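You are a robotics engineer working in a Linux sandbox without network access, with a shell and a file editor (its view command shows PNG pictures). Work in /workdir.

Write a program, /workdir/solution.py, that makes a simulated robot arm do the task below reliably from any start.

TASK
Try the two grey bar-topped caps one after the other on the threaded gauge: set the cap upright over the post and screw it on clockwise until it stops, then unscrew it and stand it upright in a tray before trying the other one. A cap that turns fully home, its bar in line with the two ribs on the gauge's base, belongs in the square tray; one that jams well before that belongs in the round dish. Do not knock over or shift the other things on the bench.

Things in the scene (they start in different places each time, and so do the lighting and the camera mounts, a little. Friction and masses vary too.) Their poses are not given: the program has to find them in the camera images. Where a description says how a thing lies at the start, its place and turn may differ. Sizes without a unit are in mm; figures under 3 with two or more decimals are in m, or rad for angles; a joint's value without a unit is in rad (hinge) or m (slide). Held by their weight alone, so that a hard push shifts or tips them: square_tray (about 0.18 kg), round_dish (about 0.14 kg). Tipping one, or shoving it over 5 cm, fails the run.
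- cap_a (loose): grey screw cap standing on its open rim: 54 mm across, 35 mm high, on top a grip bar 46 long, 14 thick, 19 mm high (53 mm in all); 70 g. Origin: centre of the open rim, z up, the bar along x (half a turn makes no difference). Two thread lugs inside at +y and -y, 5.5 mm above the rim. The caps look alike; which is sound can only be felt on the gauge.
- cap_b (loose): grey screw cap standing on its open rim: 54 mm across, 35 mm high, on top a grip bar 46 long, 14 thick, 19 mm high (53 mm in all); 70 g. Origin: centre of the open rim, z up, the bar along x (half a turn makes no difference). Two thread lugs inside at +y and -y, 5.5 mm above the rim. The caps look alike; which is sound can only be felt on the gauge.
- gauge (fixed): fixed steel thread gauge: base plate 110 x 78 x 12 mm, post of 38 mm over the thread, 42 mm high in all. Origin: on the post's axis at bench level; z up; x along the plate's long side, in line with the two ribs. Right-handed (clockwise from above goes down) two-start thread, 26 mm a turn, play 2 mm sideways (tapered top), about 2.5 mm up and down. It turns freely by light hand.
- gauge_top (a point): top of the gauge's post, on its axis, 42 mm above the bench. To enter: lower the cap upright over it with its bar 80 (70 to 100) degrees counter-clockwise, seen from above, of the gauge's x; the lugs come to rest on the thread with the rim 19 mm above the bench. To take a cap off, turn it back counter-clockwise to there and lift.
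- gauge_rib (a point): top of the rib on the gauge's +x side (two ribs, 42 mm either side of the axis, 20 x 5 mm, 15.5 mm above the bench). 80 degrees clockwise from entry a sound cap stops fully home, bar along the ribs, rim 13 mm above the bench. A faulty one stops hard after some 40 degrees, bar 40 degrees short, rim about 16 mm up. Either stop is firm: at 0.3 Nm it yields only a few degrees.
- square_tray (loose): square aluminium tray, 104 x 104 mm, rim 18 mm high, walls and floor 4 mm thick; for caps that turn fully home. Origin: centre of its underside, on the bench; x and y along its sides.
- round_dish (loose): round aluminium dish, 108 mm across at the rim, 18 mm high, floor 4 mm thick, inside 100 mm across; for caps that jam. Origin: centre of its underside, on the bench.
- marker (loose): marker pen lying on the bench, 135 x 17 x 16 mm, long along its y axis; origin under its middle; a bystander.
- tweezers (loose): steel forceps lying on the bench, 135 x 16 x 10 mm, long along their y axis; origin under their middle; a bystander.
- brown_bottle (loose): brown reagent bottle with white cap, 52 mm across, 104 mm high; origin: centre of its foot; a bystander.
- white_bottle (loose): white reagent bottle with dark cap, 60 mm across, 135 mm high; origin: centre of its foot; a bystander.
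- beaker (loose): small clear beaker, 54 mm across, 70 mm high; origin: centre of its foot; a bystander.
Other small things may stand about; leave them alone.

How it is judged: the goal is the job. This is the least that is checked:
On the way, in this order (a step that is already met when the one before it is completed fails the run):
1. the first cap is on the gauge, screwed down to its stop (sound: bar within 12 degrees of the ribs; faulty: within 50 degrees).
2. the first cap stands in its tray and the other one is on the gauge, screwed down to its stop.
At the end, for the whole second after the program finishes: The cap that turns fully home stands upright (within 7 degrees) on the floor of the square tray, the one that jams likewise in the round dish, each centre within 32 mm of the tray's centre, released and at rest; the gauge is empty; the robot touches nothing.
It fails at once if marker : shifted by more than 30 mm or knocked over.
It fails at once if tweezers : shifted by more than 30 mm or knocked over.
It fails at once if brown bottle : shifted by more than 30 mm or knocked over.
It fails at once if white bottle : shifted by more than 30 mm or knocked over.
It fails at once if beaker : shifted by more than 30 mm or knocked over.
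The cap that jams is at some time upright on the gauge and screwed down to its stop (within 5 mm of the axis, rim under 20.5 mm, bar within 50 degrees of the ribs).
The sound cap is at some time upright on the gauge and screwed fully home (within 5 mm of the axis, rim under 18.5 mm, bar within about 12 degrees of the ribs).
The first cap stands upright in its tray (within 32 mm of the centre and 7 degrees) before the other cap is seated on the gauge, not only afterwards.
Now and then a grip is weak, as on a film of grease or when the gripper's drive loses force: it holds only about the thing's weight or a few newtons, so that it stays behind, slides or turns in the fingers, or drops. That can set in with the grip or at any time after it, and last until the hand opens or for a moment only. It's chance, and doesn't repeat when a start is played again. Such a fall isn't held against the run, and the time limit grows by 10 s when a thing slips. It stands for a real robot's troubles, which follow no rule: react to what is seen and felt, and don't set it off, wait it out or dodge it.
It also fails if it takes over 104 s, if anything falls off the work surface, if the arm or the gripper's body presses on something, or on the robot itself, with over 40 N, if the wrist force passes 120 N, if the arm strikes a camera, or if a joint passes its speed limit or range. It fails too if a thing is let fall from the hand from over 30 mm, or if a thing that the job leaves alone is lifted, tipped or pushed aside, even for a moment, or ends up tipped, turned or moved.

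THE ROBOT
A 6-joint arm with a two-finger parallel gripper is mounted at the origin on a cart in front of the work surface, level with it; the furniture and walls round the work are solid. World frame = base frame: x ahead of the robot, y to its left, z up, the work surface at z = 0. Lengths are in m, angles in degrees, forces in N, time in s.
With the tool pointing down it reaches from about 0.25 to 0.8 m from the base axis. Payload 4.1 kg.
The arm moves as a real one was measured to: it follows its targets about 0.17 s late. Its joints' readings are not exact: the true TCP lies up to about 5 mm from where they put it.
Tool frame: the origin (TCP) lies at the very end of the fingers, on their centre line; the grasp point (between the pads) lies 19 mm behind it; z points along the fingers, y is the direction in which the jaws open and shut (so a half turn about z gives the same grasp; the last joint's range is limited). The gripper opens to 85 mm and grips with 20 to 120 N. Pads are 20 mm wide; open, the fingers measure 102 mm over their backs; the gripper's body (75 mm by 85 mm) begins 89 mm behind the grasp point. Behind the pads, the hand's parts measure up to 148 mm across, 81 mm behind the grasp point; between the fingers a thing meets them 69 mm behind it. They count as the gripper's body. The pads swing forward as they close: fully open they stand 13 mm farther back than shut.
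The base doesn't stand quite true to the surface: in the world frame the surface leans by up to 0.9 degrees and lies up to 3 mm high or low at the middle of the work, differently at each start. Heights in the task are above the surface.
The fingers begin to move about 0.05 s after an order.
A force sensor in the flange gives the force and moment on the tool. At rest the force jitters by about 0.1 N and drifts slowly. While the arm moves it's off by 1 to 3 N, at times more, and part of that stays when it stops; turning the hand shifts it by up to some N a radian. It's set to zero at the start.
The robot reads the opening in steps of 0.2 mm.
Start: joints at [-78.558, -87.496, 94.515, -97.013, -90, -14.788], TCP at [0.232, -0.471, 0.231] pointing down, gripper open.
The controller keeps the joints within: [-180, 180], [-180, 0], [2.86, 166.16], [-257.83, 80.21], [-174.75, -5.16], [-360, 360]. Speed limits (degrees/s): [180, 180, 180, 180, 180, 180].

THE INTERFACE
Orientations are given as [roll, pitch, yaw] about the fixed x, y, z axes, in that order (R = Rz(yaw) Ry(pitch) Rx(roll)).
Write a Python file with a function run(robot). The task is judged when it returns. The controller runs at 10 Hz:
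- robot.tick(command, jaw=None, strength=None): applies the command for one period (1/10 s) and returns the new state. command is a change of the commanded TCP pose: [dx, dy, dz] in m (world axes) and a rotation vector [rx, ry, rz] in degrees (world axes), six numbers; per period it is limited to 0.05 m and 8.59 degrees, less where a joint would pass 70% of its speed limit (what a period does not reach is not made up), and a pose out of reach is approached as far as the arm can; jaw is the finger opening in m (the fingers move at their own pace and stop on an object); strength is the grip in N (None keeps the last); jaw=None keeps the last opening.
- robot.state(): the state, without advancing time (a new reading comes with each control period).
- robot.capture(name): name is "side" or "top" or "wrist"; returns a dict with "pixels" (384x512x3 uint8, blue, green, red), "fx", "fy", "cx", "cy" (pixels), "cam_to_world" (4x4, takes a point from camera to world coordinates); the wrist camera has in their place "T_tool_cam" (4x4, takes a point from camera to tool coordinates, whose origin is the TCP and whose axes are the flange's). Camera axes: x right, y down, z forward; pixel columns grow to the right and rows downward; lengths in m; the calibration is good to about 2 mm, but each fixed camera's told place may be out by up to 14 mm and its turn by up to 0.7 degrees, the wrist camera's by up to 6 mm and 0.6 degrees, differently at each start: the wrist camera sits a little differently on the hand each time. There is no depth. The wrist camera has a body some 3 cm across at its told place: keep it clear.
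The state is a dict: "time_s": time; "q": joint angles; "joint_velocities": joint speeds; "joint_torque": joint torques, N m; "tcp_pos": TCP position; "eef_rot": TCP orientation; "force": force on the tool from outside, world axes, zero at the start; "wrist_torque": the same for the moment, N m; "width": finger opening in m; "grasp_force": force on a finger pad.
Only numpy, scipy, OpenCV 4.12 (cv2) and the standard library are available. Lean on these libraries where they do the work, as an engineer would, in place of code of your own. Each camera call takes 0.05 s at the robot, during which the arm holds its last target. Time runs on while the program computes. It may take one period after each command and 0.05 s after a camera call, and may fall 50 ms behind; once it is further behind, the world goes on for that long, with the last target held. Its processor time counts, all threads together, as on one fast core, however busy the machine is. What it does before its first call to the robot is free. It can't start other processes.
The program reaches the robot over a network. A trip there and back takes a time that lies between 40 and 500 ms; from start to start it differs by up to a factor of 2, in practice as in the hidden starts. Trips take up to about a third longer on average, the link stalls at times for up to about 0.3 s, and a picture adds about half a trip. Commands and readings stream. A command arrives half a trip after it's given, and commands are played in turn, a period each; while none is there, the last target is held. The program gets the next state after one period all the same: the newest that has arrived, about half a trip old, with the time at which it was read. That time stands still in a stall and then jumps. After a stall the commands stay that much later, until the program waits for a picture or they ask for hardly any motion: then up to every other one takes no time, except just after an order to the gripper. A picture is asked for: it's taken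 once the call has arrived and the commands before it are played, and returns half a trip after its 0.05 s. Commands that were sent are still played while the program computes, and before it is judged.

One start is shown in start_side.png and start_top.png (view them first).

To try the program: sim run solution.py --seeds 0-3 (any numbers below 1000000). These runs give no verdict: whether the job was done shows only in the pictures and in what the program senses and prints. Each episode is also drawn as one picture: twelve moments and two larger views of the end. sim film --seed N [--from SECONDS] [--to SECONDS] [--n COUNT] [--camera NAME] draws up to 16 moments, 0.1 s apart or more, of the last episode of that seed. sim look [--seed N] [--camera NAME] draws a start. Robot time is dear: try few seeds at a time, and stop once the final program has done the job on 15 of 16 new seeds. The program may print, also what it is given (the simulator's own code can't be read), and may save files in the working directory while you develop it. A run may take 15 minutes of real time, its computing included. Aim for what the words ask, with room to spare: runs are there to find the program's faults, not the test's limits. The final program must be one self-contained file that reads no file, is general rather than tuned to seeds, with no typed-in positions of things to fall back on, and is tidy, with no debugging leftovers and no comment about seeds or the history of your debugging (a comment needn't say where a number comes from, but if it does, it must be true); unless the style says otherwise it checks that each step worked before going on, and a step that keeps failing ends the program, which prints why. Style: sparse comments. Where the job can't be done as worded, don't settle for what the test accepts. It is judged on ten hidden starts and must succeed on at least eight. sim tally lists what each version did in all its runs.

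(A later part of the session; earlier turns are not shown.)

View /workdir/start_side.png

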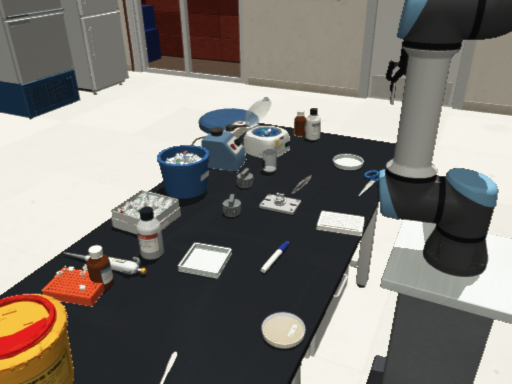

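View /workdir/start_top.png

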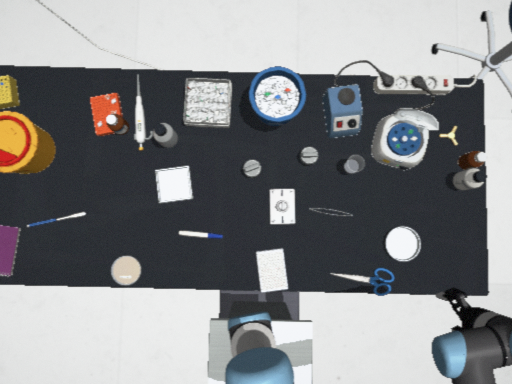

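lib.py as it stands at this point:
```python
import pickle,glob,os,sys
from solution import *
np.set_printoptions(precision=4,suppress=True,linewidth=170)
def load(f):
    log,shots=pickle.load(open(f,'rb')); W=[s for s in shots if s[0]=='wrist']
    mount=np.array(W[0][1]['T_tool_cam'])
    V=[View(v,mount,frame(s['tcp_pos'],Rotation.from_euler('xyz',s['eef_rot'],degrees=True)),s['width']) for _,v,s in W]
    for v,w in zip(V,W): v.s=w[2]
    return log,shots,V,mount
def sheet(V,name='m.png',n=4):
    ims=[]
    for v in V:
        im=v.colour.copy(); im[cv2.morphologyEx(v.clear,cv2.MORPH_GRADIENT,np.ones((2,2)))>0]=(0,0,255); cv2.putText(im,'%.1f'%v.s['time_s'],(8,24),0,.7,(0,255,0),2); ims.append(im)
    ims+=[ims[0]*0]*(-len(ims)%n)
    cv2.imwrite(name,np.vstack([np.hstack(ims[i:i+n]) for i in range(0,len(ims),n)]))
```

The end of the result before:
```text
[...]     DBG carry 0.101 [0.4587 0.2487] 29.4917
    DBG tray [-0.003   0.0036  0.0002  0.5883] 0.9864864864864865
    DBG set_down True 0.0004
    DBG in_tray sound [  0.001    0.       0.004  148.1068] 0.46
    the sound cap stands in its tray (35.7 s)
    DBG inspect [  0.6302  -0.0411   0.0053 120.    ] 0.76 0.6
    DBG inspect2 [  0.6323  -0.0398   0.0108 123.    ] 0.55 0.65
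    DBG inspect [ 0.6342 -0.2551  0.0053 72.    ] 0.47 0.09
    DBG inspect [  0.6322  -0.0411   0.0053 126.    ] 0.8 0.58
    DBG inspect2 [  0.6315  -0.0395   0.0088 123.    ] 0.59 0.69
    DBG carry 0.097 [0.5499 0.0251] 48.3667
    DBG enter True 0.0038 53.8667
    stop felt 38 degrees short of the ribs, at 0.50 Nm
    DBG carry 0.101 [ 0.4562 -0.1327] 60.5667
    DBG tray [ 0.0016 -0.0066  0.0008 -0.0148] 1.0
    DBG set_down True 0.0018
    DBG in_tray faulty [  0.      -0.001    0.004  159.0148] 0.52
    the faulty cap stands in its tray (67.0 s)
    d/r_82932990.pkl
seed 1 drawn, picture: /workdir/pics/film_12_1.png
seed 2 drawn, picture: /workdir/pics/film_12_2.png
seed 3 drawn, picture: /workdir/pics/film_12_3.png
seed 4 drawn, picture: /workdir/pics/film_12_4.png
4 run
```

```bash
cd /workdir; cat > peaks.py <<'E'
from lib import *
log,shots,V,mount=load(sys.argv[1])
F=np.array([s['force'][2] for c,j,s in log])
i=np.argmax(abs(F))
for c,j,s in log[i-10:i+6]: print('%.2f'%s['time_s'],'cmd %5.1f %5.1f'%(c[2]*1e3,c[5]),'p %.1f %.1f %.2f'%tuple(s['tcp_pos']*1e3),'yaw %.1f'%s['eef_rot'][2],'F %.1f %.1f %.1f'%tuple(s['force']),'T %.2f %.2f %.3f'%tuple(s['wrist_torque']),'w %.1f g %.1f'%(s['width']*1e3,s['grasp_force']),j)
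E
python3 peaks.py d/r_80090645.pkl; python3 - <<'E'
from lib import *
log,shots,V,mount=load('d/r_82932990.pkl')
ims=[]
for i in (4,5,8,9,11,12):
    v=V[i]; b=v.off_bench(np.r_[v.hand[:2,3],0],12)
    ims.append(np.vstack([cv2.resize(x[130:270,200:340],None,fx=2.4,fy=2.4,interpolation=cv2.INTER_CUBIC) for x in (cv2.convertScaleAbs(v.colour,alpha=1.8),cv2.cvtColor((b*255).astype(np.uint8),cv2.COLOR_GRAY2BGR))]))
cv2.imwrite('m.png',np.hstack(ims)); print(V[9].colour[160:200:2,268])
E
```

View /workdir/m.png

View /workdir/pics/film_12_4.png

```text
56.13 cmd  -0.7   0.0 p 386.3 286.3 53.56 yaw 73.4 F -3.4 3.3 -0.3 T -0.02 -0.06 0.026 w 10.0 g 50.7 None
56.24 cmd  -0.7   0.0 p 386.4 286.4 52.98 yaw 73.4 F -3.3 3.7 -0.4 T -0.02 -0.05 0.038 w 10.0 g 50.7 None
56.34 cmd  -0.7   0.0 p 386.4 286.4 52.37 yaw 73.4 F -3.1 3.2 -0.6 T -0.01 -0.05 0.024 w 10.0 g 50.7 None
56.43 cmd  -0.7   0.0 p 386.4 286.4 51.76 yaw 73.4 F -3.1 3.8 -1.1 T -0.01 -0.04 0.031 w 10.0 g 50.7 None
56.53 cmd  -0.7   0.0 p 386.4 286.4 51.08 yaw 73.4 F -3.0 3.7 -0.8 T -0.02 -0.04 0.038 w 10.0 g 50.7 None
56.62 cmd  -0.7   0.0 p 386.4 286.4 50.46 yaw 73.4 F -3.1 3.8 -0.3 T -0.01 -0.05 0.038 w 10.0 g 50.7 None
56.74 cmd  -0.7   0.0 p 386.4 286.4 49.67 yaw 73.4 F -3.4 3.4 -0.8 T -0.02 -0.05 0.033 w 10.0 g 50.7 None
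56.84 cmd  -0.7   0.0 p 386.5 286.4 49.14 yaw 73.4 F -4.7 2.6 6.9 T -0.21 0.49 0.024 w 10.0 g 51.4 None
56.93 cmd   3.0   0.0 p 386.8 286.5 48.98 yaw 73.4 F -7.4 1.5 16.4 T -0.59 1.27 0.017 w 10.0 g 52.2 None
57.04 cmd   0.0   0.0 p 387.2 286.7 48.86 yaw 73.4 F -10.3 -0.0 28.0 T -1.02 2.19 0.025 w 10.0 g 53.4 None
57.13 cmd   0.0   0.0 p 387.5 286.8 48.77 yaw 73.4 F -12.5 -1.1 36.3 T -1.30 2.81 0.031 w 10.0 g 54.1 0.038
57.23 cmd   0.0   0.0 p 387.3 286.8 49.04 yaw 73.4 F -2.1 4.1 4.3 T 0.16 -0.38 0.022 w 10.6 g 44.6 0.038
57.33 cmd   0.0   0.0 p 386.5 286.4 48.93 yaw 73.4 F -3.0 3.2 0.3 T -0.02 -0.05 0.026 w 24.7 g 0.0 0.038
57.43 cmd   0.0   0.0 p 386.4 286.4 49.24 yaw 73.4 F -3.5 3.5 -0.0 T -0.03 -0.04 0.031 w 37.6 g 0.0 0.038
57.54 cmd  26.7   0.0 p 386.4 286.4 49.36 yaw 73.4 F -3.4 3.4 -0.0 T -0.02 -0.05 0.030 w 38.0 g 0.0 None
57.64 cmd  26.7   0.0 p 386.3 286.3 49.73 yaw 73.4 F -3.5 3.4 -1.3 T -0.01 -0.05 0.025 w 38.0 g 0.0 None
[[119 109 105]
 [124 113 108]
 [122 115 111]
 [115 110 108]
 [140 133 132]
 [146 140 136]
 [235 231 228]
 [181 174 171]
 [176 170 167]
 [112 108 105]
 [119 114 113]
 [154 149 146]
 [173 166 163]
 [182 177 175]
 [181 176 172]
 [181 175 172]
 [181 175 172]
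 [181 175 172]
 [182 176 173]
 [181 174 171]]
```

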